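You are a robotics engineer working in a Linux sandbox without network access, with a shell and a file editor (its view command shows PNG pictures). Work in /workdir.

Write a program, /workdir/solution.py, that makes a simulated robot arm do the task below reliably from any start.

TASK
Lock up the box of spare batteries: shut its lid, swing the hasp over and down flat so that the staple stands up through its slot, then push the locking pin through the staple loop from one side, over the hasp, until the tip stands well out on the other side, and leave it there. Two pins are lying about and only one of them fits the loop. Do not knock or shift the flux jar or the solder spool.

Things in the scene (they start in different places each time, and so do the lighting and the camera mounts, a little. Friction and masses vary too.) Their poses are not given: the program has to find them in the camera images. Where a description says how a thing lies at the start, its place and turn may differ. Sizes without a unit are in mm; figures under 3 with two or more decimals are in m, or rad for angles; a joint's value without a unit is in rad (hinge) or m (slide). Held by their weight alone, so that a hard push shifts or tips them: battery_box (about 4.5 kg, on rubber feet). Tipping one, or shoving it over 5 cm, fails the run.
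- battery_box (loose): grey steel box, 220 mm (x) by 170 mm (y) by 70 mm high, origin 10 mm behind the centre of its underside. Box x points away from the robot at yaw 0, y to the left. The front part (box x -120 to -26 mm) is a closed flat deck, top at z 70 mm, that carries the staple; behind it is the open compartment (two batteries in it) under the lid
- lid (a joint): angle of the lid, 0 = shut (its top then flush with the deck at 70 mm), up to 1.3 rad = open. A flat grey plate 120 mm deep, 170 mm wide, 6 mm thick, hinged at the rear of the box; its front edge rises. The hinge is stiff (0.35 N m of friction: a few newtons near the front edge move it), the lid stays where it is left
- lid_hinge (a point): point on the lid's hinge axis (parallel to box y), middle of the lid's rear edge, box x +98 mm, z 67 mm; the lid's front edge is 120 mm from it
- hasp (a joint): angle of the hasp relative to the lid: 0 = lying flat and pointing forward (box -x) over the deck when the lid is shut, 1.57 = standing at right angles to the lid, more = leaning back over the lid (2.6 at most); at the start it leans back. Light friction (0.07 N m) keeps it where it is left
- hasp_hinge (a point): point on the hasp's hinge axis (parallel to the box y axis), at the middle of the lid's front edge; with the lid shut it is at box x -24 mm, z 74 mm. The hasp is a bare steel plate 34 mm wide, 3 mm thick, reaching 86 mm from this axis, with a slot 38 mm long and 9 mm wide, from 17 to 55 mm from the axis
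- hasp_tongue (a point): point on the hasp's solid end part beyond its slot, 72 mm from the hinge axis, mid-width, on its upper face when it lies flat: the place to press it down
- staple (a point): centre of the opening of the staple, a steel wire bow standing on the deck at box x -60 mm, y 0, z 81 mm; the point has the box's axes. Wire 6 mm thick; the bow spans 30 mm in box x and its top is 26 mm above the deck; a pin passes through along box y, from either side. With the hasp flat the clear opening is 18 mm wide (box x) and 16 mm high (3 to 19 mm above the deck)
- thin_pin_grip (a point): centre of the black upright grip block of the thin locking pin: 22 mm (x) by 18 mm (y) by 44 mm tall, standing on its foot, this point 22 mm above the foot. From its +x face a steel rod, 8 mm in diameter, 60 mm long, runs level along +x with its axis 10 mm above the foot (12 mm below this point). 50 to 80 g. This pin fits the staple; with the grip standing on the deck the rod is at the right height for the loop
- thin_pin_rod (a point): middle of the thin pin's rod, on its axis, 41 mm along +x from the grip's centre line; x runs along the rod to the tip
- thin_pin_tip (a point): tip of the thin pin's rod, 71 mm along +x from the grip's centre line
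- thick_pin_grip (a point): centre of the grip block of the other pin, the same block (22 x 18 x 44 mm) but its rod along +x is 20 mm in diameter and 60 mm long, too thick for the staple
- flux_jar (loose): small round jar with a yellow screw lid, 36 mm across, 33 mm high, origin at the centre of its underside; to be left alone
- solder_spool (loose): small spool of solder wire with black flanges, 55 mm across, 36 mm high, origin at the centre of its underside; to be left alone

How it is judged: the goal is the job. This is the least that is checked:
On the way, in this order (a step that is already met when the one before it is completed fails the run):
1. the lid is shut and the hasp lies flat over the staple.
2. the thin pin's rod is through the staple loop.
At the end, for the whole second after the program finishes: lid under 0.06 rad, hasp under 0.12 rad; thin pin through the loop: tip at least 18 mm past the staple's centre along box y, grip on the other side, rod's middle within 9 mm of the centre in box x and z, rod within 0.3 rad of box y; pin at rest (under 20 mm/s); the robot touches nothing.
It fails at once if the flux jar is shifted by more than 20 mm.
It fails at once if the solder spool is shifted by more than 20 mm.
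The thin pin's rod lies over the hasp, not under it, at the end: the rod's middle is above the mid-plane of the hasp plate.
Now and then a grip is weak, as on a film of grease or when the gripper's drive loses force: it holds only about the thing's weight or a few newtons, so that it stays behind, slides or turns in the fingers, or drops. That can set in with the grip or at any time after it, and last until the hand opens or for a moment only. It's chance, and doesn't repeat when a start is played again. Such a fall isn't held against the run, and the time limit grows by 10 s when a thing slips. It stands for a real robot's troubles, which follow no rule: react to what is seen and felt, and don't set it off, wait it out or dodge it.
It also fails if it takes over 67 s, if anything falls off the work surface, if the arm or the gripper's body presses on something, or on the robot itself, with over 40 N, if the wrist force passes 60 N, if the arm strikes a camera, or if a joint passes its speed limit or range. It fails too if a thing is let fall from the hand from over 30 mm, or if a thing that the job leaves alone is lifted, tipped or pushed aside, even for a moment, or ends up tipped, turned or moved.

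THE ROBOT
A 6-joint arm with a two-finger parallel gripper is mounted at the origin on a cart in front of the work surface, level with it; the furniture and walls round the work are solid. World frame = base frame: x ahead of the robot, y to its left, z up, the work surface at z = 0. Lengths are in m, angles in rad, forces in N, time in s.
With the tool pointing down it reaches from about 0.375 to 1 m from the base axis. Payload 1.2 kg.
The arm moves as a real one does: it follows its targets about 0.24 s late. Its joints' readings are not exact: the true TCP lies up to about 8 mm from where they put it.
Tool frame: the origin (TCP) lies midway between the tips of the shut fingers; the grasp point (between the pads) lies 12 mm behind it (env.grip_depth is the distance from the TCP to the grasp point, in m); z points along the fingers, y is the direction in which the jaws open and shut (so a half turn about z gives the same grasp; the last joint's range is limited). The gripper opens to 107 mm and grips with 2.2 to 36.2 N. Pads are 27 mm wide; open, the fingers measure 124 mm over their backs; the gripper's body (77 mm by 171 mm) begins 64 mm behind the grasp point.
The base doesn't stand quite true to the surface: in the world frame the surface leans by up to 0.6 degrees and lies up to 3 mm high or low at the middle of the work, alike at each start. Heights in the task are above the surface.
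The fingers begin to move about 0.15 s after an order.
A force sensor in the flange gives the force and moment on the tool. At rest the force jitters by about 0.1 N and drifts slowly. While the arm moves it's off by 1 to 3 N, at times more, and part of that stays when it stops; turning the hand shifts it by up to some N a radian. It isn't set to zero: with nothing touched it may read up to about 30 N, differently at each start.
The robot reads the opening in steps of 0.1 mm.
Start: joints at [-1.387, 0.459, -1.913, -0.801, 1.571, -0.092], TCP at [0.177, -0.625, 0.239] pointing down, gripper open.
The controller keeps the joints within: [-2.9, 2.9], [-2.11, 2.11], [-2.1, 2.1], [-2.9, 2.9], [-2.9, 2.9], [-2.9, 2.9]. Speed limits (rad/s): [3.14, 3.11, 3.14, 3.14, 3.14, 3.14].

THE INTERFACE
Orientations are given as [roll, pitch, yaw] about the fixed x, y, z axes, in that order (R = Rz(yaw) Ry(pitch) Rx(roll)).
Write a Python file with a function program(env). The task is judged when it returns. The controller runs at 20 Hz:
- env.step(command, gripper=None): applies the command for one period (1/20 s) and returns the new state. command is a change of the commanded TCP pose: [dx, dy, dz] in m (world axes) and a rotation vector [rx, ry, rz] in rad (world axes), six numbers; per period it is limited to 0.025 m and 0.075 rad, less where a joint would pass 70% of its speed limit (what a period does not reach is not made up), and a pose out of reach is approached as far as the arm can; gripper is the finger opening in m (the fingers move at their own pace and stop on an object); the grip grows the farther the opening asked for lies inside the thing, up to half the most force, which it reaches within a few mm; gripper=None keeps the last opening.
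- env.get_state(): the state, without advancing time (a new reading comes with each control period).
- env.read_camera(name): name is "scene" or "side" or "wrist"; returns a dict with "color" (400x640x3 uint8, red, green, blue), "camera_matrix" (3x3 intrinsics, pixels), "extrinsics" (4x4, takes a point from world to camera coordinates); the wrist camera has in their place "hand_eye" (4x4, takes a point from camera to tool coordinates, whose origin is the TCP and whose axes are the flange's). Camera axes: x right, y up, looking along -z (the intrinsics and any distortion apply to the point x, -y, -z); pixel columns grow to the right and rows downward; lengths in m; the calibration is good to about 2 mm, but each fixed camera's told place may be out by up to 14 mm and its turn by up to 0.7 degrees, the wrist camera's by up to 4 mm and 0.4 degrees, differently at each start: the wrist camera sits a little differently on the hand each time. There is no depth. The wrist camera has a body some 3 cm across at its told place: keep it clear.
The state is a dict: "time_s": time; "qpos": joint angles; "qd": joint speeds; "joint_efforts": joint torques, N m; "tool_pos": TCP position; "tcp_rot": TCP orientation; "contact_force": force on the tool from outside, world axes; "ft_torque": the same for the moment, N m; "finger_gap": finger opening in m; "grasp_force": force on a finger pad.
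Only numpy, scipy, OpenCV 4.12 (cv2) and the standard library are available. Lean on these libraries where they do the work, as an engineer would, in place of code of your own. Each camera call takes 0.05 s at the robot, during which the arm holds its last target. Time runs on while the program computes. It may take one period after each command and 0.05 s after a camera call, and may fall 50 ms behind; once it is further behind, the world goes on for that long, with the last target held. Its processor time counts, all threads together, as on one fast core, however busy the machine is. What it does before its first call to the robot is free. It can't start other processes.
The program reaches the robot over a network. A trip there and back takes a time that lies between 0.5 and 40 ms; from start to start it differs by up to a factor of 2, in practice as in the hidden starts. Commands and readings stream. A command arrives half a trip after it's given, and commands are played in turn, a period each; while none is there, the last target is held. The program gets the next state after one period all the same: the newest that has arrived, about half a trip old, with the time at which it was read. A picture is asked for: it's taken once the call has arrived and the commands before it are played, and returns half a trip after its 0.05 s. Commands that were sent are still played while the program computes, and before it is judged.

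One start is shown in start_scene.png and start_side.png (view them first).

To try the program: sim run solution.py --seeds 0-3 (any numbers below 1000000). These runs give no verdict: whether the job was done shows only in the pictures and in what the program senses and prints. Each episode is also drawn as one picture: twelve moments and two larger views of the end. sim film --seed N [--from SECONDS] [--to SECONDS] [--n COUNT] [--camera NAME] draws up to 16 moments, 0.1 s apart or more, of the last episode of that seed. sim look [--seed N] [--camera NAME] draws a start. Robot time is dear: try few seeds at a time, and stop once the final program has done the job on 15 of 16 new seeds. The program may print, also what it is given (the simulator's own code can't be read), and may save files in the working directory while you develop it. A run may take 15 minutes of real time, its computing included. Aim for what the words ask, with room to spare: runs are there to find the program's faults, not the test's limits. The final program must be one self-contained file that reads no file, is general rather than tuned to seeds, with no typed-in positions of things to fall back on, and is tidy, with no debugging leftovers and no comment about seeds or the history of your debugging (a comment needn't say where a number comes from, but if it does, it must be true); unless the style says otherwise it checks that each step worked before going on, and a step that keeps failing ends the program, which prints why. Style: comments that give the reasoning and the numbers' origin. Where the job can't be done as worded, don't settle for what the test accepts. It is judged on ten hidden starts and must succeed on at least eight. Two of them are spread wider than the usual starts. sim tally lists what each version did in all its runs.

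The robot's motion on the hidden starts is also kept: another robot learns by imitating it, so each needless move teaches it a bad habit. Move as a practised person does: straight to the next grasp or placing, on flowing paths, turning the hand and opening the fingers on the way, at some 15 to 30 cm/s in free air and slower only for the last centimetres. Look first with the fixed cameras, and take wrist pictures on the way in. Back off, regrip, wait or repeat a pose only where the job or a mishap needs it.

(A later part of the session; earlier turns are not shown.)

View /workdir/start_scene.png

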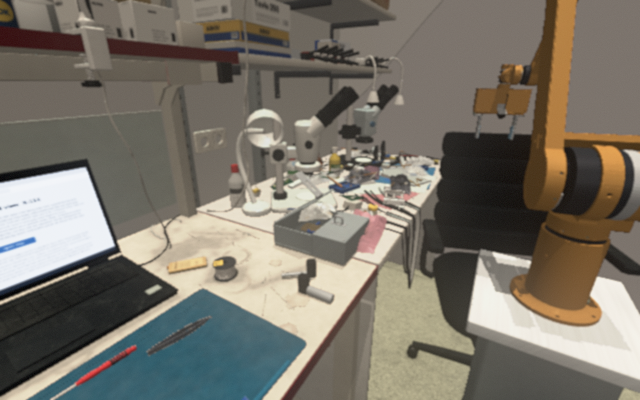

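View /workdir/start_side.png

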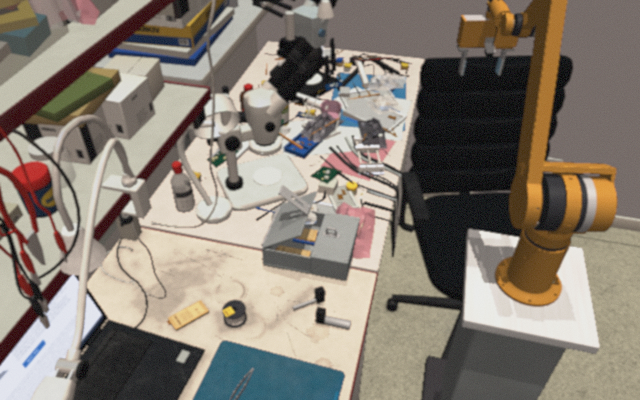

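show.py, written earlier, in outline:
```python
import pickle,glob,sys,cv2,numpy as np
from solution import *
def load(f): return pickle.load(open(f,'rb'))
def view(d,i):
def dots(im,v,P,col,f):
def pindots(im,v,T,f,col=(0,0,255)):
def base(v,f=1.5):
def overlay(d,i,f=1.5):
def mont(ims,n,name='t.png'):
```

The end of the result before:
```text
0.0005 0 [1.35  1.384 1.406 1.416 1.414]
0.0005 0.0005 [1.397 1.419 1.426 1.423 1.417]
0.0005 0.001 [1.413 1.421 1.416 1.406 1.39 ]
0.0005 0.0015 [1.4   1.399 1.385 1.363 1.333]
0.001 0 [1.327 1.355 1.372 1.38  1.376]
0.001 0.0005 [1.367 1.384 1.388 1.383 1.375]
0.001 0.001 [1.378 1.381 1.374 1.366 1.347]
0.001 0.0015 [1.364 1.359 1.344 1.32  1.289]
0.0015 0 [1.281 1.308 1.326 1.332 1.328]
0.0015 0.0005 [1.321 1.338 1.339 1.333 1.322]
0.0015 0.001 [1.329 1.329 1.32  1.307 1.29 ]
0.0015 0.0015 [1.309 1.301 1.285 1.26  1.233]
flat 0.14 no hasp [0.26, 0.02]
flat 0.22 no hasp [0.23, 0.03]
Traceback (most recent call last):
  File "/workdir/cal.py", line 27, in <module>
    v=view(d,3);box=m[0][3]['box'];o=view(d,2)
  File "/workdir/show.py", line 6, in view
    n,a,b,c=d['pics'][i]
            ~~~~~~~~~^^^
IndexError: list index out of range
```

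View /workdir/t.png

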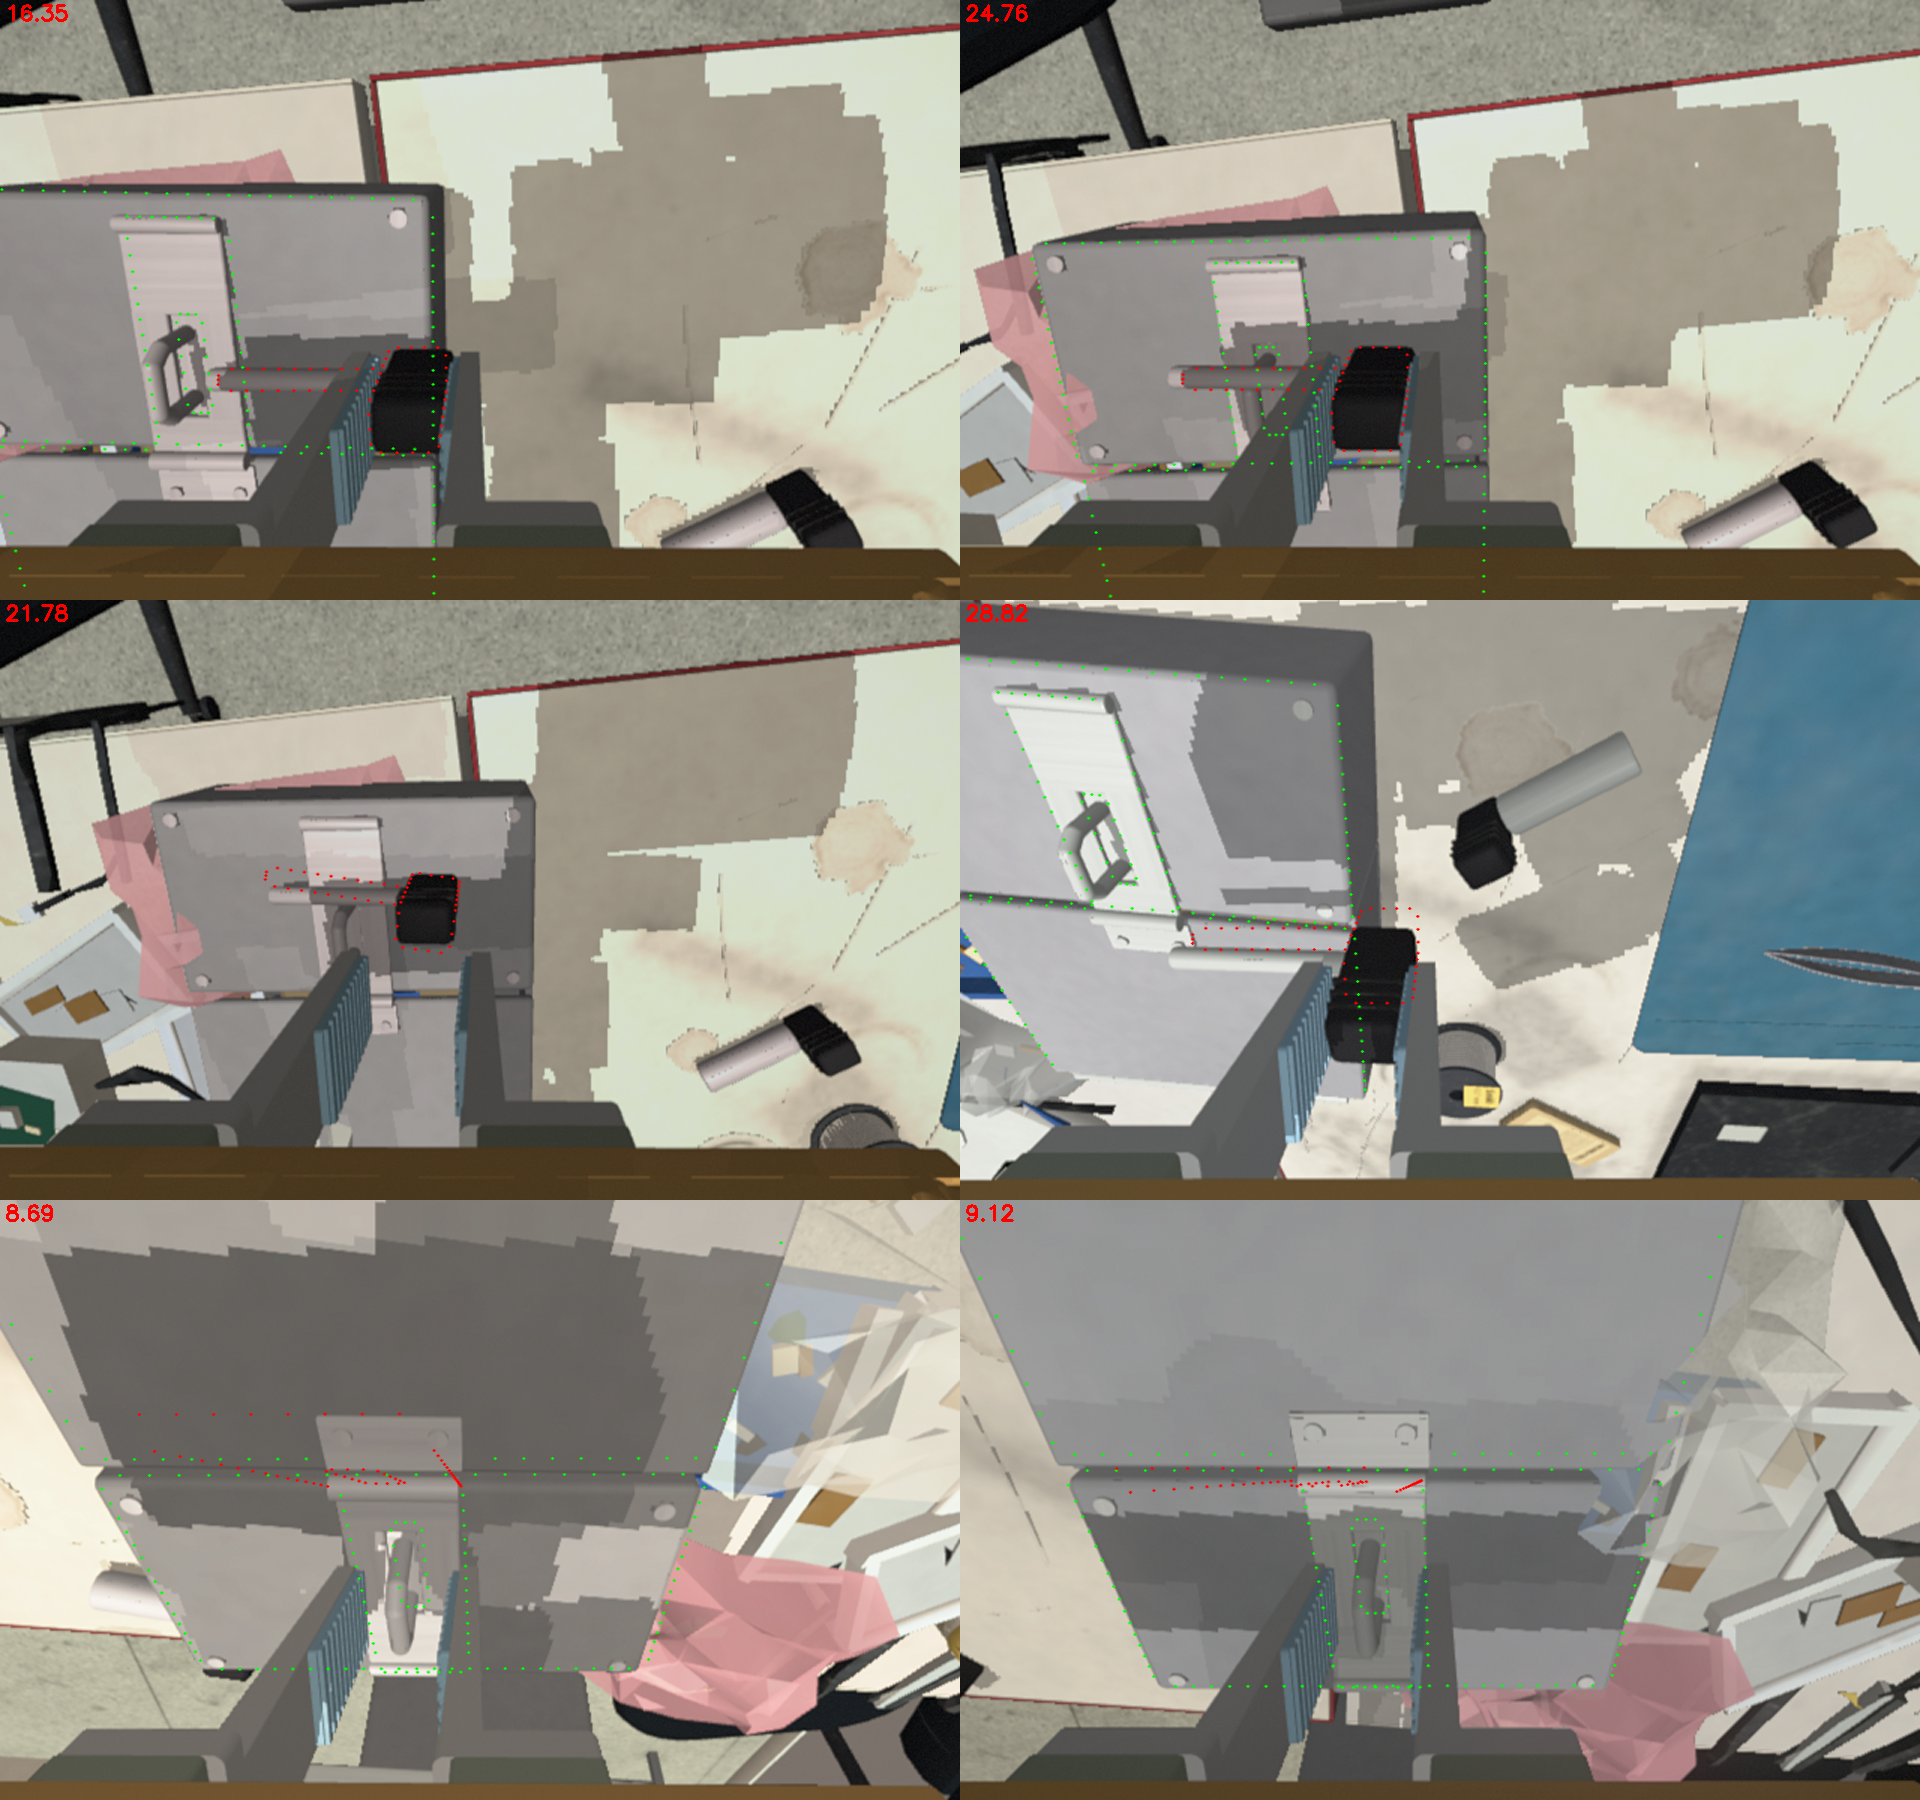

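```bash
cd /workdir; OMP_NUM_THREADS=1 python3 - <<'E'
from show import *
runs=[load(f) for f in sorted(glob.glob('data/run_*'))[-12:]]
HF=moved(hasp_frame(0,0),HASP_EDGES)
for d in runs:
    M=d['marks'];t0=[m for m in M if m[0]=='shut_lid'][0][1]
    g=[s['grasp_force'] for _,_,s in d['log'] if t0+.3<s['time_s']<t0+2.9];print(' '.join('%.1f'%x for x in g))
    out=[]
    for m in M:
        if m[0] in('see_held','check_locked') and (m[0]!='see_held' or any(n[0]=='refine_box' and n[2]==m[2] for n in M)):
            v=view(d,m[2]-1);b=m[3]['box'];out.append('%.2f/%.2f'%(best_place(v,HF,b,(.002,.001),(0,1),(0,1),1.)[1],best_place(v,HF,b+[0,.045*m[3]['grasp'][2],0,0],(.002,.001),(0,1),(0,1),1.)[1]))
    print('    ',out[:6])
E
```

```text
0.0 0.0 0.0 0.0 0.0 0.0 0.0 0.0 0.0 0.0 0.0 0.0 0.0 0.0 0.0 0.0 0.0 0.5 0.5 0.4 0.5 0.5 0.7 0.6 0.6 0.6 0.5 0.5 0.5 0.5 0.5 0.5 1.2 0.8 0.8 0.7 0.7 0.7 0.7 0.7 0.7 0.7 4.4 8.1 10.1 8.6 4.7 0.6 0.0 0.0
     ['0.52/0.13', '0.58/0.08', '0.46/0.14']
0.0 0.0 0.0 0.0 0.0 0.0 0.0 0.0 0.0 0.0 0.0 0.0 0.0 0.0 0.0 0.0 0.0 0.4 0.5 0.5 0.7 0.6 0.6 0.6 0.5 0.5 0.5 0.5 0.5 0.5 0.5 0.7 0.8 0.8 0.7 0.7 0.7 0.7 0.7 0.7 3.6 7.8 10.6 11.6 9.6 5.3 0.7 0.0 0.0 0.0
     ['0.64/-0.01', '0.67/-0.00', '0.48/0.14']

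     []
0.0 0.0 0.0 0.0 0.0 0.0 0.0 0.0 0.0 0.0 0.0 0.0 0.0 0.0 0.0 0.0 0.0 0.5 0.5 0.7 0.6 0.6 0.6 0.6 0.5 0.5 0.5 0.5 0.5 0.5 0.8 0.8 0.8 0.7 0.7 0.7 0.7 0.7 0.7 1.2 5.3 8.6 9.8 7.9 4.1 0.3 0.0 0.0 0.0 0.0
     ['0.67/0.11', '0.52/0.05', '0.46/0.16']
0.0 0.0 0.0 0.0 0.0 0.0 0.0 0.0 0.0 0.0 0.0 0.0 0.0 0.0 0.0 0.0 0.0 0.0 0.5 0.4 0.5 0.7 0.6 0.6 0.6 0.6 0.6 0.5 0.5 0.5 0.5 0.5 0.9 0.8 0.8 0.8 0.8 0.7 0.7 0.8 1.1 5.6 9.2 10.4 8.4 4.3 0.4 0.0 0.0 0.0
     ['0.51/0.05', '0.52/0.13', '0.51/0.13']
0.0 0.0 0.0 0.0 0.0 0.0 0.0 0.0 0.0 0.0 0.0 0.0 0.0 0.0 0.0 0.0 0.0 0.0 0.0 0.5 0.5 0.5 0.4 0.4 0.5 0.7 0.6 0.6 0.6 0.5 0.5 0.5 0.5 0.5 0.5 0.4 0.7 0.7 0.7 0.7 0.8 0.7 0.7 0.7 0.7 3.7 7.5 8.9 7.0 3.4 0.2
     ['0.70/0.12', '0.62/0.09', '0.49/0.06']
0.0 0.0 0.0 0.0 0.0 0.0 0.0 0.0 0.0 0.0 0.0 0.0 0.0 0.0 0.0 0.0 0.0 0.0 0.0 0.5 0.5 0.5 0.5 0.6 0.6 0.6 0.5 0.5 0.5 0.5 0.5 0.5 0.5 0.4 0.8 0.8 0.8 0.7 0.7 0.7 0.7 0.7 3.5 7.4 8.7 6.9 3.3 0.2 0.0 0.0 0.0
     ['0.72/0.02', '0.70/0.02', '0.49/0.10']
0.0 0.0 0.0 0.0 0.0 0.0 0.0 0.0 0.0 0.0 0.0 0.0 0.0 0.0 0.0 0.0 0.0 0.0 0.0 0.0 0.0 0.5 0.6 0.8 0.9 0.8 0.6 0.5 0.4 0.8 0.6 0.6 0.5 0.5 0.5 0.5 0.5 0.5 0.5 0.5 0.4 0.8 0.8 0.8 0.8 0.8 0.8 0.8 5.4 9.0 10.1
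     ['0.68/-0.03', '0.61/-0.05', '0.53/0.13']
0.0 0.0 0.0 0.0 0.0 0.0 0.0 0.0 0.0 0.0 0.0 0.0 0.0 0.0 0.0 0.0 0.7 0.6 0.6 0.6 0.5 0.5 0.5 0.5 0.5 0.5 0.4 0.7 0.7 0.7 0.7 0.7 0.7 0.7 0.7 0.7 0.7 5.4 9.0 10.3 8.3 4.2 0.3 0.0 0.0 0.0 0.0 0.0 0.0 0.0
     ['0.53/-0.02', '0.50/-0.12', '0.42/0.12']
0.0 0.0 0.0 0.0 0.0 0.0 0.0 0.0 0.0 0.0 0.0 0.0 0.0 0.0 0.0 0.0 0.4 0.5 0.8 0.6 0.6 0.6 0.6 0.5 0.5 0.5 0.5 0.5 0.5 0.8 0.8 0.8 0.8 0.8 0.8 0.8 0.8 0.8 3.5 7.5 9.0 7.0 3.3 0.2 0.0 0.0 0.0 0.0 0.0 0.0
     ['0.75/0.14', '0.69/0.03', '0.66/0.14', '0.47/-0.01', '0.65/0.10', '0.52/0.02']

     []
0.0 0.0 0.0 0.0 0.0 0.0 0.0 0.0 0.0 0.0 0.0 0.0 0.0 0.0 0.0 0.0 0.0 0.7 0.5 0.6 0.6 0.6 0.6 0.5 0.5 0.5 0.5 0.5 0.5 0.5 0.9 0.8 0.8 0.8 0.8 0.8 0.8 0.8 0.8 3.9 7.4 8.8 6.9 3.3 0.2 0.0 0.0 0.0 0.0 0.0
     ['0.74/0.13', '0.62/0.12', '0.65/0.08', '0.53/0.18']
```

```bash
cd /workdir && wc -l solution.py && sed -n 1,540p solution.py
```

```bash
cd /workdir && sed -n 540,1100p solution.py
```

```bash
cd /workdir && cat wrap.py ed.py mock.py mc.py show.py; ls data pics | head -150
```

```text
1055 solution.py
"""Lock the battery box: shut the lid, lay the hasp over the staple, push the thin pin through.

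The fixed cameras find the box and the pins, wrist pictures taken on the way in correct them, and
heights are felt with the force sensor. All finding is done by matching the things' known outlines.

The arm's posture changes once. In the start posture the last link points away from the base, and
the elbow's limit keeps an upright hand 0.62 m out. That suits the lid and the hasp, which can be
pushed with a leaning hand from behind, but not the pin, which must be picked and steered from above
at about 0.5 m. So on the way to the pin the wrist folds over, to point the link at the base. It
can't be folded from the start: behind the lid it would hit the cord that hangs over the bench.
"""
from collections import deque, namedtuple

import cv2
import numpy as np
from scipy import ndimage, optimize
from scipy.interpolate import CubicSpline
from scipy.spatial.transform import Rotation

cv2.setNumThreads(1)


class Mishap(Exception):
    """A step did not work, and can be tried again."""


class Failed(Exception):
    """The job can't be finished."""


# ---------------------------------------------------------------------------------------- geometry

def rot(axes, angles):
    return Rotation.from_euler(axes, angles).as_matrix()


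def frame(R=np.eye(3), p=(0, 0, 0)):
    T = np.eye(4)
    T[:3, :3], T[:3, 3] = R, p
    return T


def planar(x, y, z, yaw):
    return frame(rot("z", yaw), (x, y, z))


def raised(T, dz):
    return frame(p=(0, 0, dz)) @ T


def apply(T, points):
    return np.asarray(points) @ T[:3, :3].T + T[:3, 3]


def difference(a, b):
    """Shift and rotation vector, in world axes, that take pose a to pose b."""
    return np.r_[b[:3, 3] - a[:3, 3], Rotation.from_matrix(b[:3, :3] @ a[:3, :3].T).as_rotvec()]


def stepped(T, d):
    return frame(Rotation.from_rotvec(d[3:]).as_matrix() @ T[:3, :3], T[:3, 3] + d[:3])


def turned(T, angles, axis=(0, 0, 1)):
    """Copies of a pose, turned about its own origin."""
    poses = np.tile(T, (len(angles), 1, 1))
    poses[:, :3, :3] = Rotation.from_rotvec(np.outer(angles, axis)).as_matrix() @ T[:3, :3]
    return poses


def span(half, step):
    return np.arange(-round(half / step), round(half / step) + 1) * step


def grid(*axes):
    return np.stack(np.meshgrid(*axes, indexing="ij"), -1).reshape(-1, len(axes))


def level_shifts(half, step):
    return grid(span(half, step), span(half, step), [0.0])


def ease(u):
    u = np.clip(u, 0, 1)
    return u * u * (3 - 2 * u)


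def line(a, b, count):
    """Rows of [point, direction] along a segment."""
    a, b = np.array(a, float), np.array(b, float)
    u = (np.arange(count)[:, None] + 0.5) / count
    return np.hstack([a + u * (b - a), np.tile((b - a) / np.linalg.norm(b - a), (count, 1))])


def lines_mm(*segments):
    return np.vstack([line(np.array(a) / 1e3, np.array(b) / 1e3, n) for a, b, n in segments])


def moved(T, edges):
    return np.hstack([apply(T, edges[:, :3]), edges[:, 3:] @ T[:3, :3].T])


# ------------------------------------------------------------- the things, sized as the task gives

DECK, STAPLE_X, HASP_TOP = 0.070, -0.060, 0.073
BLOCK_HALF, ROD_Z, TIP_X = np.array([0.011, 0.009, 0.022]), -0.012, 0.071  # from the grip's centre
THIN, THICK = 0.004, 0.010  # the rods' radii
HASP_REACH = 0.090  # 86 mm and the rolled lip that the pictures show on its end


def lid_frame(lid):
    return frame(rot("y", lid), (0.098, 0, 0.067))


def hasp_frame(lid, hasp):
    return lid_frame(lid) @ frame(rot("y", hasp), (-0.122, 0, 0.007))


def box_edges(eye):
    """The edges of the open box that a far camera, at `eye` in the box's frame, can see."""
    y = np.sign(eye[1]) * 85
    segments = [((-120, -85, 70), (-120, 85, 70), 12), ((-26, -85, 70), (-26, 85, 70), 10),
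                ((-120, -y, 70), (-26, -y, 70), 7), ((-120, y, 70), (100, y, 70), 14),
                ((-120, y, 3), (100, y, 3), 16), ((100, y, 3), (100, y, 70), 5),
                ((-120, y, 3), (-120, y, 70), 4)]
    if eye[0] < -0.12:
        segments.append(((-120, -85, 3), (-120, 85, 3), 8))
    return lines_mm(*segments)


def block_edges():
    """Points on the grip's 12 edges: rows of [point, direction, the two faces' normals]."""
    rows = []
    for axis, count in enumerate((4, 3, 7)):
        first, second = np.delete(np.eye(3), axis, 0)
        for a, b in grid([-1, 1], [-1, 1]):
            middle = (a * first + b * second) * (BLOCK_HALF - 0.0005)  # its edges are rounded
            half = np.eye(3)[axis] * (BLOCK_HALF - 0.001)
            normals = np.tile(np.r_[a * first, b * second], (count, 1))
            rows.append(np.hstack([line(middle - half, middle + half, count), normals]))
    return np.vstack(rows)


BLOCK_EDGES = block_edges()
DECK_EDGES = lines_mm(((-120, -82, 69), (-120, 82, 69), 24), ((-26, -82, 69), (-26, 82, 69), 20),
                      ((-117, -85, 69), (-28, -85, 69), 16), ((-117, 85, 69), (-28, 85, 69), 16))
LID_EDGES = lines_mm(((-120, -85, 1), (0, -85, 1), 14), ((-120, 85, 1), (0, 85, 1), 14),
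                     ((-120, -85, 0), (-120, -22, 0), 8), ((-120, 22, 0), (-120, 85, 0), 8))
HASP_EDGES = lines_mm(((-84, -17, -2), (-4, -17, -2), 14), ((-84, 17, -2), (-4, 17, -2), 14),
                      ((-55, -4.5, -2), (-17, -4.5, -2), 6), ((-55, 4.5, -2), (-17, 4.5, -2), 6),
                      ((-55, -4, -2), (-55, 4, -2), 3), ((-17, -4, -2), (-17, 4, -2), 3),
                      ((-89, -16, 1), (-89, 16, 1), 8))
SHUT_EDGES = np.vstack([DECK_EDGES, moved(lid_frame(0), LID_EDGES), moved(hasp_frame(0, 0), HASP_EDGES)])


# --------------------------------------------------------------------------------------- the robot

DT = 0.05
# Link lengths and the flange's turn, fitted to logged joint angles and TCP poses.
SIDE, SHOULDER, UPPER, FORE, LINK, TOOL = 0.06, 0.2636, 0.5184, 0.3792, 0.1538, 0.2178
FLANGE = np.array([[0, -1, 0], [0, 0, -1], [1, 0, 0.0]])
ELBOW = -2.05  # joint 3's limit is -2.1
PAD, FINGER = 0.0135, 0.0085  # half a pad's width; a finger's thickness
PALM = grid([-0.0385, 0.0385], np.linspace(-0.0855, 0.0855, 9), [-0.076])  # rim of the gripper's body
OPEN = 0.107
FAST, TURN = 0.25, 1.42  # m/s and rad/s in free air; the controller allows 1.5 rad/s
# The fixed furniture (microscope, lamp, hanging cords, shelf), triangulated from the fixed cameras:
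# the greatest x at which joint 4 stays clear of it, as a function of y.
ROOM_Y = [-0.20, -0.13, -0.07, 0.09, 0.15, 0.22, 0.28]
ROOM_X = [0.55, 0.60, 0.67, 0.69, 0.735, 0.735, 0.715]
PAST_MICROSCOPE = (0.45, -0.20, 0.285)


def joints(T, folded):
    """The joint angles for a TCP pose in either posture, and where that puts joint 4."""
    wrist = T[:3, 3] - TOOL * T[:3, 2]
    q1 = np.arctan2(wrist[1], wrist[0]) - np.arcsin(SIDE / np.hypot(*wrist[:2]))
    pitch, q5, spin = Rotation.from_matrix(rot("z", -q1) @ T[:3, :3] @ FLANGE.T).as_euler("YZY")
    if folded:
        pitch, q5, spin = pitch + np.pi, -q5, spin % (2 * np.pi) - np.pi
    pitch %= 2 * np.pi
    r = np.sqrt(wrist[:2] @ wrist[:2] - SIDE ** 2) - LINK * np.sin(pitch)
    z = wrist[2] - SHOULDER - LINK * np.cos(pitch)
    bend = np.arccos(np.clip((r * r + z * z - UPPER ** 2 - FORE ** 2) / (2 * UPPER * FORE), -1, 1))
    q2 = np.arctan2(r, z) - np.arctan2(FORE * np.sin(bend), UPPER + FORE * np.cos(bend))
    return (np.array([q1, q2, -bend, pitch - q2 - bend, q5, -spin]),
            np.array([r * np.cos(q1), r * np.sin(q1), z + SHOULDER]))


def hand(p, heading, lean=0.0, side=0.0):
    """A downward hand. Lean tips the fingers towards the heading, side tips them to its right."""
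    return frame(rot("xyz", [np.pi - side, -lean, heading]), p)


def reaching(p, heading, side=0.0, most=0.35):
    """Start posture: the hand at p with the wrist as near the base as the elbow allows.

    That leans it back no more than it must for near points, and keeps it off the furniture for far ones.
    """
    def slack(lean):
        return joints(hand(p, heading, lean, side), False)[0][2] - ELBOW

    if slack(most) > 0:
        return hand(p, heading, most, side)
    if slack(-1.1) < 0:
        raise Failed("the box is too near the robot's base")
    return hand(p, heading, optimize.brentq(slack, -1.1, most, xtol=1e-3), side)


def tool_pose(state):
    return frame(rot("xyz", state["tcp_rot"]), state["tool_pos"])


class Arm:
    """Streams poses. A lead pose runs from goal to goal, and the arm is sent its mean over 0.25 s,
    which rounds the corners. A generator in `task` gets one slice of computing per period, so
    pictures are worked out while the arm moves."""

    def __init__(self, env):
        self.env, self.state = env, env.get_state()
        self.jaw, self.task, self.folded, self.exact = OPEN, None, False, False
        self.sent = self.pose
        self.halt()
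        self.tare()

    @property
    def pose(self):
        return tool_pose(self.state)

    @property
    def force(self):
        return self.state["contact_force"] - self.zero

    def tare(self):
        self.zero = self.state["contact_force"]

    def halt(self, back=(0, 0, 0)):
        """Stop where the arm is, not where it was sent: the difference would turn into force."""
        self.lead, self.spare = frame(p=back) @ self.pose, DT
        self.recent = deque([self.lead] * 5, maxlen=5)
        self.halted_at = self.state["time_s"]

    def bumped(self):
        """Guards a move. Lid and hasp need under 5 N, and moving or turning puts the sensor out by some
        more. After a halt the force of that contact takes up to 0.5 s to go."""
        size = np.linalg.norm(self.force)
        if size > 16 and self.state["time_s"] > self.halted_at + 0.5:
            self.halt(0.003 * self.force / size)
            raise Mishap("the hand ran into something")

    def tick(self):
        self.recent.append(self.lead)
        targets = [self.recent[2]] if self.exact else self.recent
        d = np.mean([difference(self.sent, T) for T in targets], 0)
        d /= max(1, np.linalg.norm(d[:3]) / 0.02, np.linalg.norm(d[3:]) / 0.074)
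        self.sent = stepped(self.sent, d)
        self.state, self.spare = self.env.step(d, self.jaw), DT
        if self.task and next(self.task, "done") == "done":
            self.task = None

    def move(self, goal, speed=FAST, until=None):
        """Lead to a pose, or to what a function gives at each period. True if `until` stopped it."""
        while True:
            d = difference(self.lead, goal() if callable(goal) else goal)
            need = max(np.linalg.norm(d[:3]) / speed, np.linalg.norm(d[3:]) / TURN)
            if need <= self.spare:
                self.lead, self.spare = stepped(self.lead, d), self.spare - need
                return False
            self.lead = stepped(self.lead, d * self.spare / need)
            self.tick()
            if until and until():
                return True

    def wait(self, until, limit):
        for _ in range(round(limit / DT)):
            if until():
                return True
            self.tick()
        return until()

    def finish_task(self):
        if not self.wait(lambda: self.task is None, 2.0):
            raise Mishap("the hand did not get to its viewpoint")

    def arrive(self, within):
        def there():
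            return np.linalg.norm(self.lead[:3, 3] - self.state["tool_pos"]) < within

        if not self.wait(there, 1.2):
            self.sent = self.pose  # the controller drops what it can't reach, so count afresh
            if not self.wait(there, 1.2):
                raise Mishap("the arm did not reach its goal")

    def press(self, goal, speed, force):
        """Go down until something pushes back; the pose there, or None. Contacts rise by some
        7 to 15 N/mm and the arm takes about 0.13 s to stop, hence speeds of 20 mm/s or less."""
        before = self.force[2]

        def touched():
            return self.force[2] - before > force

        if not (self.move(goal, speed, touched) or self.wait(touched, 0.4)):
            return None
        contact = self.pose
        self.halt((0, 0, 0.0015))
        self.tick()
        return contact

    def look(self):
        """A wrist picture. On known edges it proves to be taken 55 ms before the call returns."""
        before = self.state
        shot = self.env.read_camera("wrist")
        self.state = self.env.get_state()
        share = 0.055 / max(self.state["time_s"] - before["time_s"], DT)
        pose = stepped(self.pose, share * difference(self.pose, tool_pose(before)))
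        return View(shot, pose, before["finger_gap"])

    def fold_wrist(self, goal):
        """Arc over to a pose in the folded posture, by leading joint 5 through zero.

        At zero joints 4 and 6 are parallel and the controller can't tell them apart. So near it the
        link's pitch is held still, and the poses are sent as they are, not averaged.
        """
        q0, q1 = joints(self.lead, False)[0], joints(goal, True)[0]
        w0, w1 = (np.array([q[1] - q[2] + q[3], q[4], q[5]]) for q in (q0, q1))
        p0, p1 = self.lead[:3, 3], goal[:3, 3]
        steps = np.linspace(0, 1, 121)[1:]
        rolls = w0[1] + steps * (w1[1] - w0[1])
        swings = np.cumsum(ease((np.abs(rolls) - 0.1) / 0.3) * np.where(rolls > 0, 1.4, 1))
        for u, roll, swing in zip(steps, rolls, swings / swings[-1]):
            pitch, _, spin = w0 + swing * (w1 - w0)
            R = rot("YZY", [pitch, roll, -spin]) @ FLANGE
            # The arc's height clears the box and the pins while the hand is level.
            x, y, z = p0 + [u ** 1.5, u, u] * (p1 - p0) + [0, 0, 0.085 * np.sin(np.pi * u)]
            out, across, up = TOOL * R[:, 2] + [LINK * np.sin(pitch), SIDE, LINK * np.cos(pitch) + SHOULDER]
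            nearest = np.sqrt(UPPER ** 2 + FORE ** 2 + 2 * UPPER * FORE * np.cos(ELBOW) - (z - up) ** 2)
            r, bearing = max(np.hypot(x, y), np.hypot(nearest + out, across)), np.arctan2(y, x)
            self.exact = -0.6 < roll < 0.4
            self.move(frame(rot("z", bearing - np.arcsin(across / r)) @ R,
                            (r * np.cos(bearing), r * np.sin(bearing), z)))
        self.folded = True


# ------------------------------------------------------------------------------------------ vision

def sample(image, u, v):
    shape = u.shape + image.shape[2:]
    u, v = (np.asarray(a, np.float32).reshape(-1, a.shape[-1]) for a in (u, v))
    rows = range(0, len(u), 30000)  # remap takes under 32768 rows
    return np.concatenate([cv2.remap(image, u[i:i + 30000], v[i:i + 30000], cv2.INTER_LINEAR)
                           for i in rows]).reshape(shape)


def hand_parts(gap):
    """Corners of convex pieces that cover what the wrist camera sees of the hand."""
    parts = [grid([-0.04, 0.013], [-0.036 - gap / 2, 0.036 + gap / 2], [-0.076]),
             grid([-0.04, 0.006], [-0.09, 0.09], [-0.076])]
    for sign in (-1, 1):
        across = sign * (gap / 2 + np.array([-0.002, FINGER + 0.003]))
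        parts.append(np.vstack([grid([-0.012, 0.012], across, [0.001]), grid([-0.018, 0.018], across, [-0.07])]))
    return parts


class View:
    """A picture made ready for matching. Brightness is taken as its logarithm, so that an edge
    counts the same in shadow as in light."""

    def __init__(self, shot, tool=None, gap=0.0):
        self.K, self.tool, self.fields = np.array(shot["camera_matrix"]), tool, {}
        pose = np.linalg.inv(shot["extrinsics"]) if tool is None else tool @ shot["hand_eye"]
        self.place(pose @ np.diag([1, -1, -1, 1]))
        log = cv2.LUT(shot["color"], np.log(np.arange(256, dtype=np.float32) + 20))
        smooth, mean = cv2.GaussianBlur(log, (0, 0), 0.7), np.full((1, 3), 1 / 3, np.float32)
        self.grey, self.blue = cv2.transform(log, mean), smooth[..., 2] - smooth[..., 0]
        self.free = np.ones_like(self.grey)
        for part in hand_parts(gap) if tool is not None else []:
            cv2.fillConvexPoly(self.free, cv2.convexHull(self.project(apply(tool, part)).astype(np.int32)), 0)
        gx, gy = (cv2.Sobel(smooth, -1, *order, scale=1 / 8) for order in ((1, 0), (0, 1)))
        xx, yy, xy = (cv2.transform(a, mean) for a in (gx * gx, gy * gy, gx * gy))
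        # The gradient's direction as a doubled angle, at full length above 1.5 % a pixel: a faint
        # edge counts as much as a harsh one, and clutter averages to zero.
        weight = self.free / (xx + yy + 0.015 ** 2)
        self.directions = cv2.merge([(xx - yy) * weight, 2 * xy * weight])

    def place(self, pose):
        self.pose, self.eye = pose, pose[:3, 3]
        self.P = self.K @ np.linalg.inv(pose)[:3]

    def project(self, points):
        h = points @ self.P[:, :3].T + self.P[:, 3]
        return h[..., :2] / np.maximum(h[..., 2:], 1e-3)

    def on_level(self, pixel, z):
        ray = self.pose[:3, :3] @ np.linalg.solve(self.K, [*pixel, 1])
        return self.eye + ray * (z - self.eye[2]) / ray[2]

    def agreement(self, u, v, du, dv, blur):
        """From -1 to 1: how well an edge along (du, dv) at pixel (u, v) agrees with the picture."""
        if blur not in self.fields:
            self.fields[blur] = cv2.GaussianBlur(self.directions, (0, 0), blur)
        f = sample(self.fields[blur], u, v)
        return (f[..., 0] * (dv * dv - du * du) - 2 * f[..., 1] * du * dv) / (du * du + dv * dv + 1e-12)

    def scores(self, edges, places, blur):
        """The edges' mean agreement at each place, a row of [x, y, z, yaw]."""
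        c, s, P = np.cos(places[:, 3:]), np.sin(places[:, 3:]), self.P
        M = np.stack([c * P[:, 0] + s * P[:, 1], c * P[:, 1] - s * P[:, 0], 0 * c + P[:, 2],
                      places[:, :3] @ P[:, :3].T + P[:, 3]], -1).astype(np.float32).transpose(1, 0, 2)
        h = M @ np.c_[edges[:, :3], np.ones(len(edges))].T.astype(np.float32)
        d = M[..., :3] @ edges[:, 3:].T.astype(np.float32)
        u, v = h[:2] / np.maximum(h[2], 1e-3)
        return self.agreement(u, v, d[0] - u * d[2], d[1] - v * d[2], blur).mean(1)


def best_place(view, edges, place, xy, z, yaw, blur):
    """The best of a grid round a place; xy, z and yaw are each (half the range, step)."""
    places = place + grid(span(*xy), span(*xy), span(*z), span(*yaw))
    scores = view.scores(edges, places, blur)
    return places[scores.argmax()], scores.max()


def refine_box(view, edges, place, reach, dz):
    """Coarse to fine in a wrist picture. A generator, which pauses between the stages."""
    place, _ = best_place(view, edges[::2], place, (reach, 0.004), (dz, 0.008), (0.06, 0.03), 2.0)
    yield
    place, _ = best_place(view, edges, place, (0.004, 0.001), (dz, 0.003), (0.02, 0.01), 1.0)
    return best_place(view, edges, place, (0.001, 0.0005), (0.002, 0.001), (0.006, 0.003), 0.6)


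def find_box(views):
    """The box's place in each fixed camera, searched for over all the bench within reach."""
    axes = np.arange(0.42, 0.75, 0.012), np.arange(-0.2, 0.3, 0.012), [0.0], span(0.8, 0.08)
    places, total = grid(*axes), 0
    for view in views:
        scores = view.scores(box_edges(view.eye - places.mean(0)[:3])[::2], places, 1.8)
        # The cameras' told poses are out, so they may disagree by a few cells.
        nearby = ndimage.maximum_filter(scores.reshape([len(a) for a in axes]), (3, 5, 1, 1))
        total = total + nearby.ravel() + 0.3 * scores
    rough, found = places[total.argmax()], []
    for view in views:
        edges = box_edges(apply(np.linalg.inv(planar(*rough)), view.eye))
        place, _ = best_place(view, edges, rough, (0.036, 0.006), (0, 1), (0.12, 0.04), 1.2)
        found.append(best_place(view, edges, place, (0.006, 0.0015), (0, 1), (0.04, 0.01), 0.6))
    if np.mean([score for _, score in found]) < 0.35:  # a true match gives 0.55 to 0.8
        raise Failed("the fixed cameras don't show the box")
    return [place for place, _ in found]


def angle_scores(view, box, edges, frames):
    return np.array([view.scores(moved(T, edges), box[None], 1.0)[0] for T in frames])


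def pin_outline(eye, radius):
    """What cameras at `eye` (k x 1 x 3, in the pin's frame) see of the pin's outline: 28 points on the
    grip and 23 on the rod, their directions, a point inside from each, and whether each is in sight."""
    sight = eye - BLOCK_EDGES[:, :3]
    on_rim = (sight * BLOCK_EDGES[:, 6:9]).sum(-1) * (sight * BLOCK_EDGES[:, 9:]).sum(-1) < 0
    keep = np.argsort(~on_rim, 1, kind="stable")[:, :28]
    block = BLOCK_EDGES[keep]
    x_axis, axis = np.array([1.0, 0, 0]), np.array([0, 0, ROD_Z])
    across = np.cross(x_axis, eye - axis)
    across /= np.linalg.norm(across, axis=-1, keepdims=True)
    along = np.r_[np.tile(np.linspace(0.016, 0.068, 10), 2), [TIP_X] * 3][:, None]
    rod = axis + along * x_axis + radius * np.r_[[1] * 10, [-1] * 10, -0.4, 0, 0.4][:, None] * across
    rod[:, 20:] -= radius * np.sign(eye[..., :1] - TIP_X) * np.cross(across, x_axis)  # the tip's rim
    slabs = (np.array([-BLOCK_HALF, BLOCK_HALF])[:, None, None] - rod) / (eye - rod)
    past_block = np.maximum(slabs.min(0).max(-1), 0) > slabs.max(0).min(-1)
    inside = np.broadcast_to(axis + np.minimum(along, 0.06) * x_axis, rod.shape)
    return (np.hstack([block[..., :3], rod]), np.hstack([block[..., 3:6], np.where(along < TIP_X, x_axis, across)]),
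            np.hstack([0 * block[..., :3], inside]), np.hstack([np.take_along_axis(on_rim, keep, 1), past_block]))


def pin_scores(view, poses, shifts, blur, radius=THIN):
    """Scores up to 2, half for the grip and half for the rod, for each pose with each small shift."""
    R, p = poses[:, :3, :3], poses[:, :3, 3]
    points, directions, inside, shown = pin_outline(np.einsum("kji,kj->ki", R, view.eye - p)[:, None], radius)
    uv, ahead, within = (view.project(x @ R.transpose(0, 2, 1) + p[:, None])
                         for x in (points, points + 1e-3 * directions, inside))
    normal = (ahead - uv)[..., ::-1] * [1, -1] / np.linalg.norm(ahead - uv, axis=-1, keepdims=True)
    normal *= np.sign(((uv - within) * normal).sum(-1, keepdims=True))
    slide = view.project(p.mean(0) + shifts) - view.project(p.mean(0))
    u, v = (np.float32(uv[:, None, :, i]) + np.float32(slide[None, :, None, i]) for i in (0, 1))
    nu, nv = (np.float32((1 + blur) * normal[:, None, :, i]) for i in (0, 1))

    def step_outwards(image, part):
        a, b, da, db = u[..., part], v[..., part], nu[..., part], nv[..., part]
        return sample(image, a + da, b + db) - sample(image, a - da, b - db)

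    grip, rod = slice(0, 28), slice(28, None)
    score = view.agreement(u, v, -nv, nu, blur)
    score[..., grip] = (score[..., grip] + np.tanh(step_outwards(view.grey, grip) / 0.4)) / 2  # it is black
    if p[0, 2] < DECK / 2:  # steel is bluer than the bench, which a shadow is not
        score[..., rod] = (score[..., rod] - np.tanh(step_outwards(view.blue, rod) / 0.06)) / 2
    weights = np.hstack([shown[:, s] / np.maximum(shown[:, s].sum(1, keepdims=True), 14) for s in (grip, rod)])
    return (score @ np.float32(weights[..., None]))[..., 0]


def best_pin(view, poses, shifts, blur, radius=THIN):
    scores = pin_scores(view, poses, shifts, blur, radius)
    k, j = np.unravel_index(scores.argmax(), scores.shape)
    return frame(p=shifts[j]) @ poses[k], scores[k, j]


def along_sight(view, T, dz):
    """The pose moved up by dz without moving in the picture."""
    sight = view.eye - T[:3, 3]
    return frame(p=sight * dz / sight[2]) @ T


def refine_pin(view, pin, reach, dz):
    """A resting pin's pose and score, its height taken from its size in the picture. A generator."""
    pin, _ = best_pin(view, turned(pin, span(0.2, 0.067)), level_shifts(reach, 0.003), 2.5)
    yield
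    poses = np.vstack([turned(along_sight(view, pin, z), span(0.04, 0.02)) for z in span(dz, 0.004)])
    pin, _ = best_pin(view, poses, level_shifts(0.003, 0.001), 1.0)
    poses = np.vstack([turned(along_sight(view, pin, z), span(0.01, 0.01)) for z in span(dz / 6, 0.001)])
    return best_pin(view, poses, level_shifts(0.001, 0.0005), 1.0)


def is_thin(view, pin):
    thin, thick = (best_pin(view, turned(pin, span(0.15, 0.05)), level_shifts(0.002, 0.002), 1.0, radius)[1]
                   for radius in (THIN, THICK))
    return thin > thick


def find_thin_pin(views):
    """From the fixed cameras: the three most grip-like dark spots, then the best thin and thick pair."""
    xs, ys = np.arange(0.36, 0.8, 0.003), np.arange(-0.1, 0.5, 0.003)
    spots, darkness = grid(xs, ys, [BLOCK_HALF[2]]).reshape(len(xs), len(ys), 3), 0
    for view in views:
        side = np.cross([0, 0, 1], view.eye - spots.mean((0, 1)))
        side *= 0.02 / np.linalg.norm(side)
        core = list(np.outer([-0.013, 0, 0.013], [0, 0, 1]))
        ring = [up + sign * side for up in core for sign in (-1, 1)] + [(0, 0, -0.045), (0, 0, 0.045)]
        grey = np.array([sample(view.grey, *view.project(spots + d).transpose(2, 0, 1)) for d in core + ring])
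        darkness = darkness + ndimage.maximum_filter(np.tanh((grey[3:] - grey[:3].max(0)) / 0.5).mean(0), 3)
    darkness = ndimage.gaussian_filter(darkness, 1)
    peaks = darkness == ndimage.maximum_filter(darkness, 11)
    headings, shifts, fits = span(np.pi, np.pi / 36), level_shifts(0.008, 0.002), []
    for spot in spots[peaks][np.argsort(-darkness[peaks])[:3]]:
```

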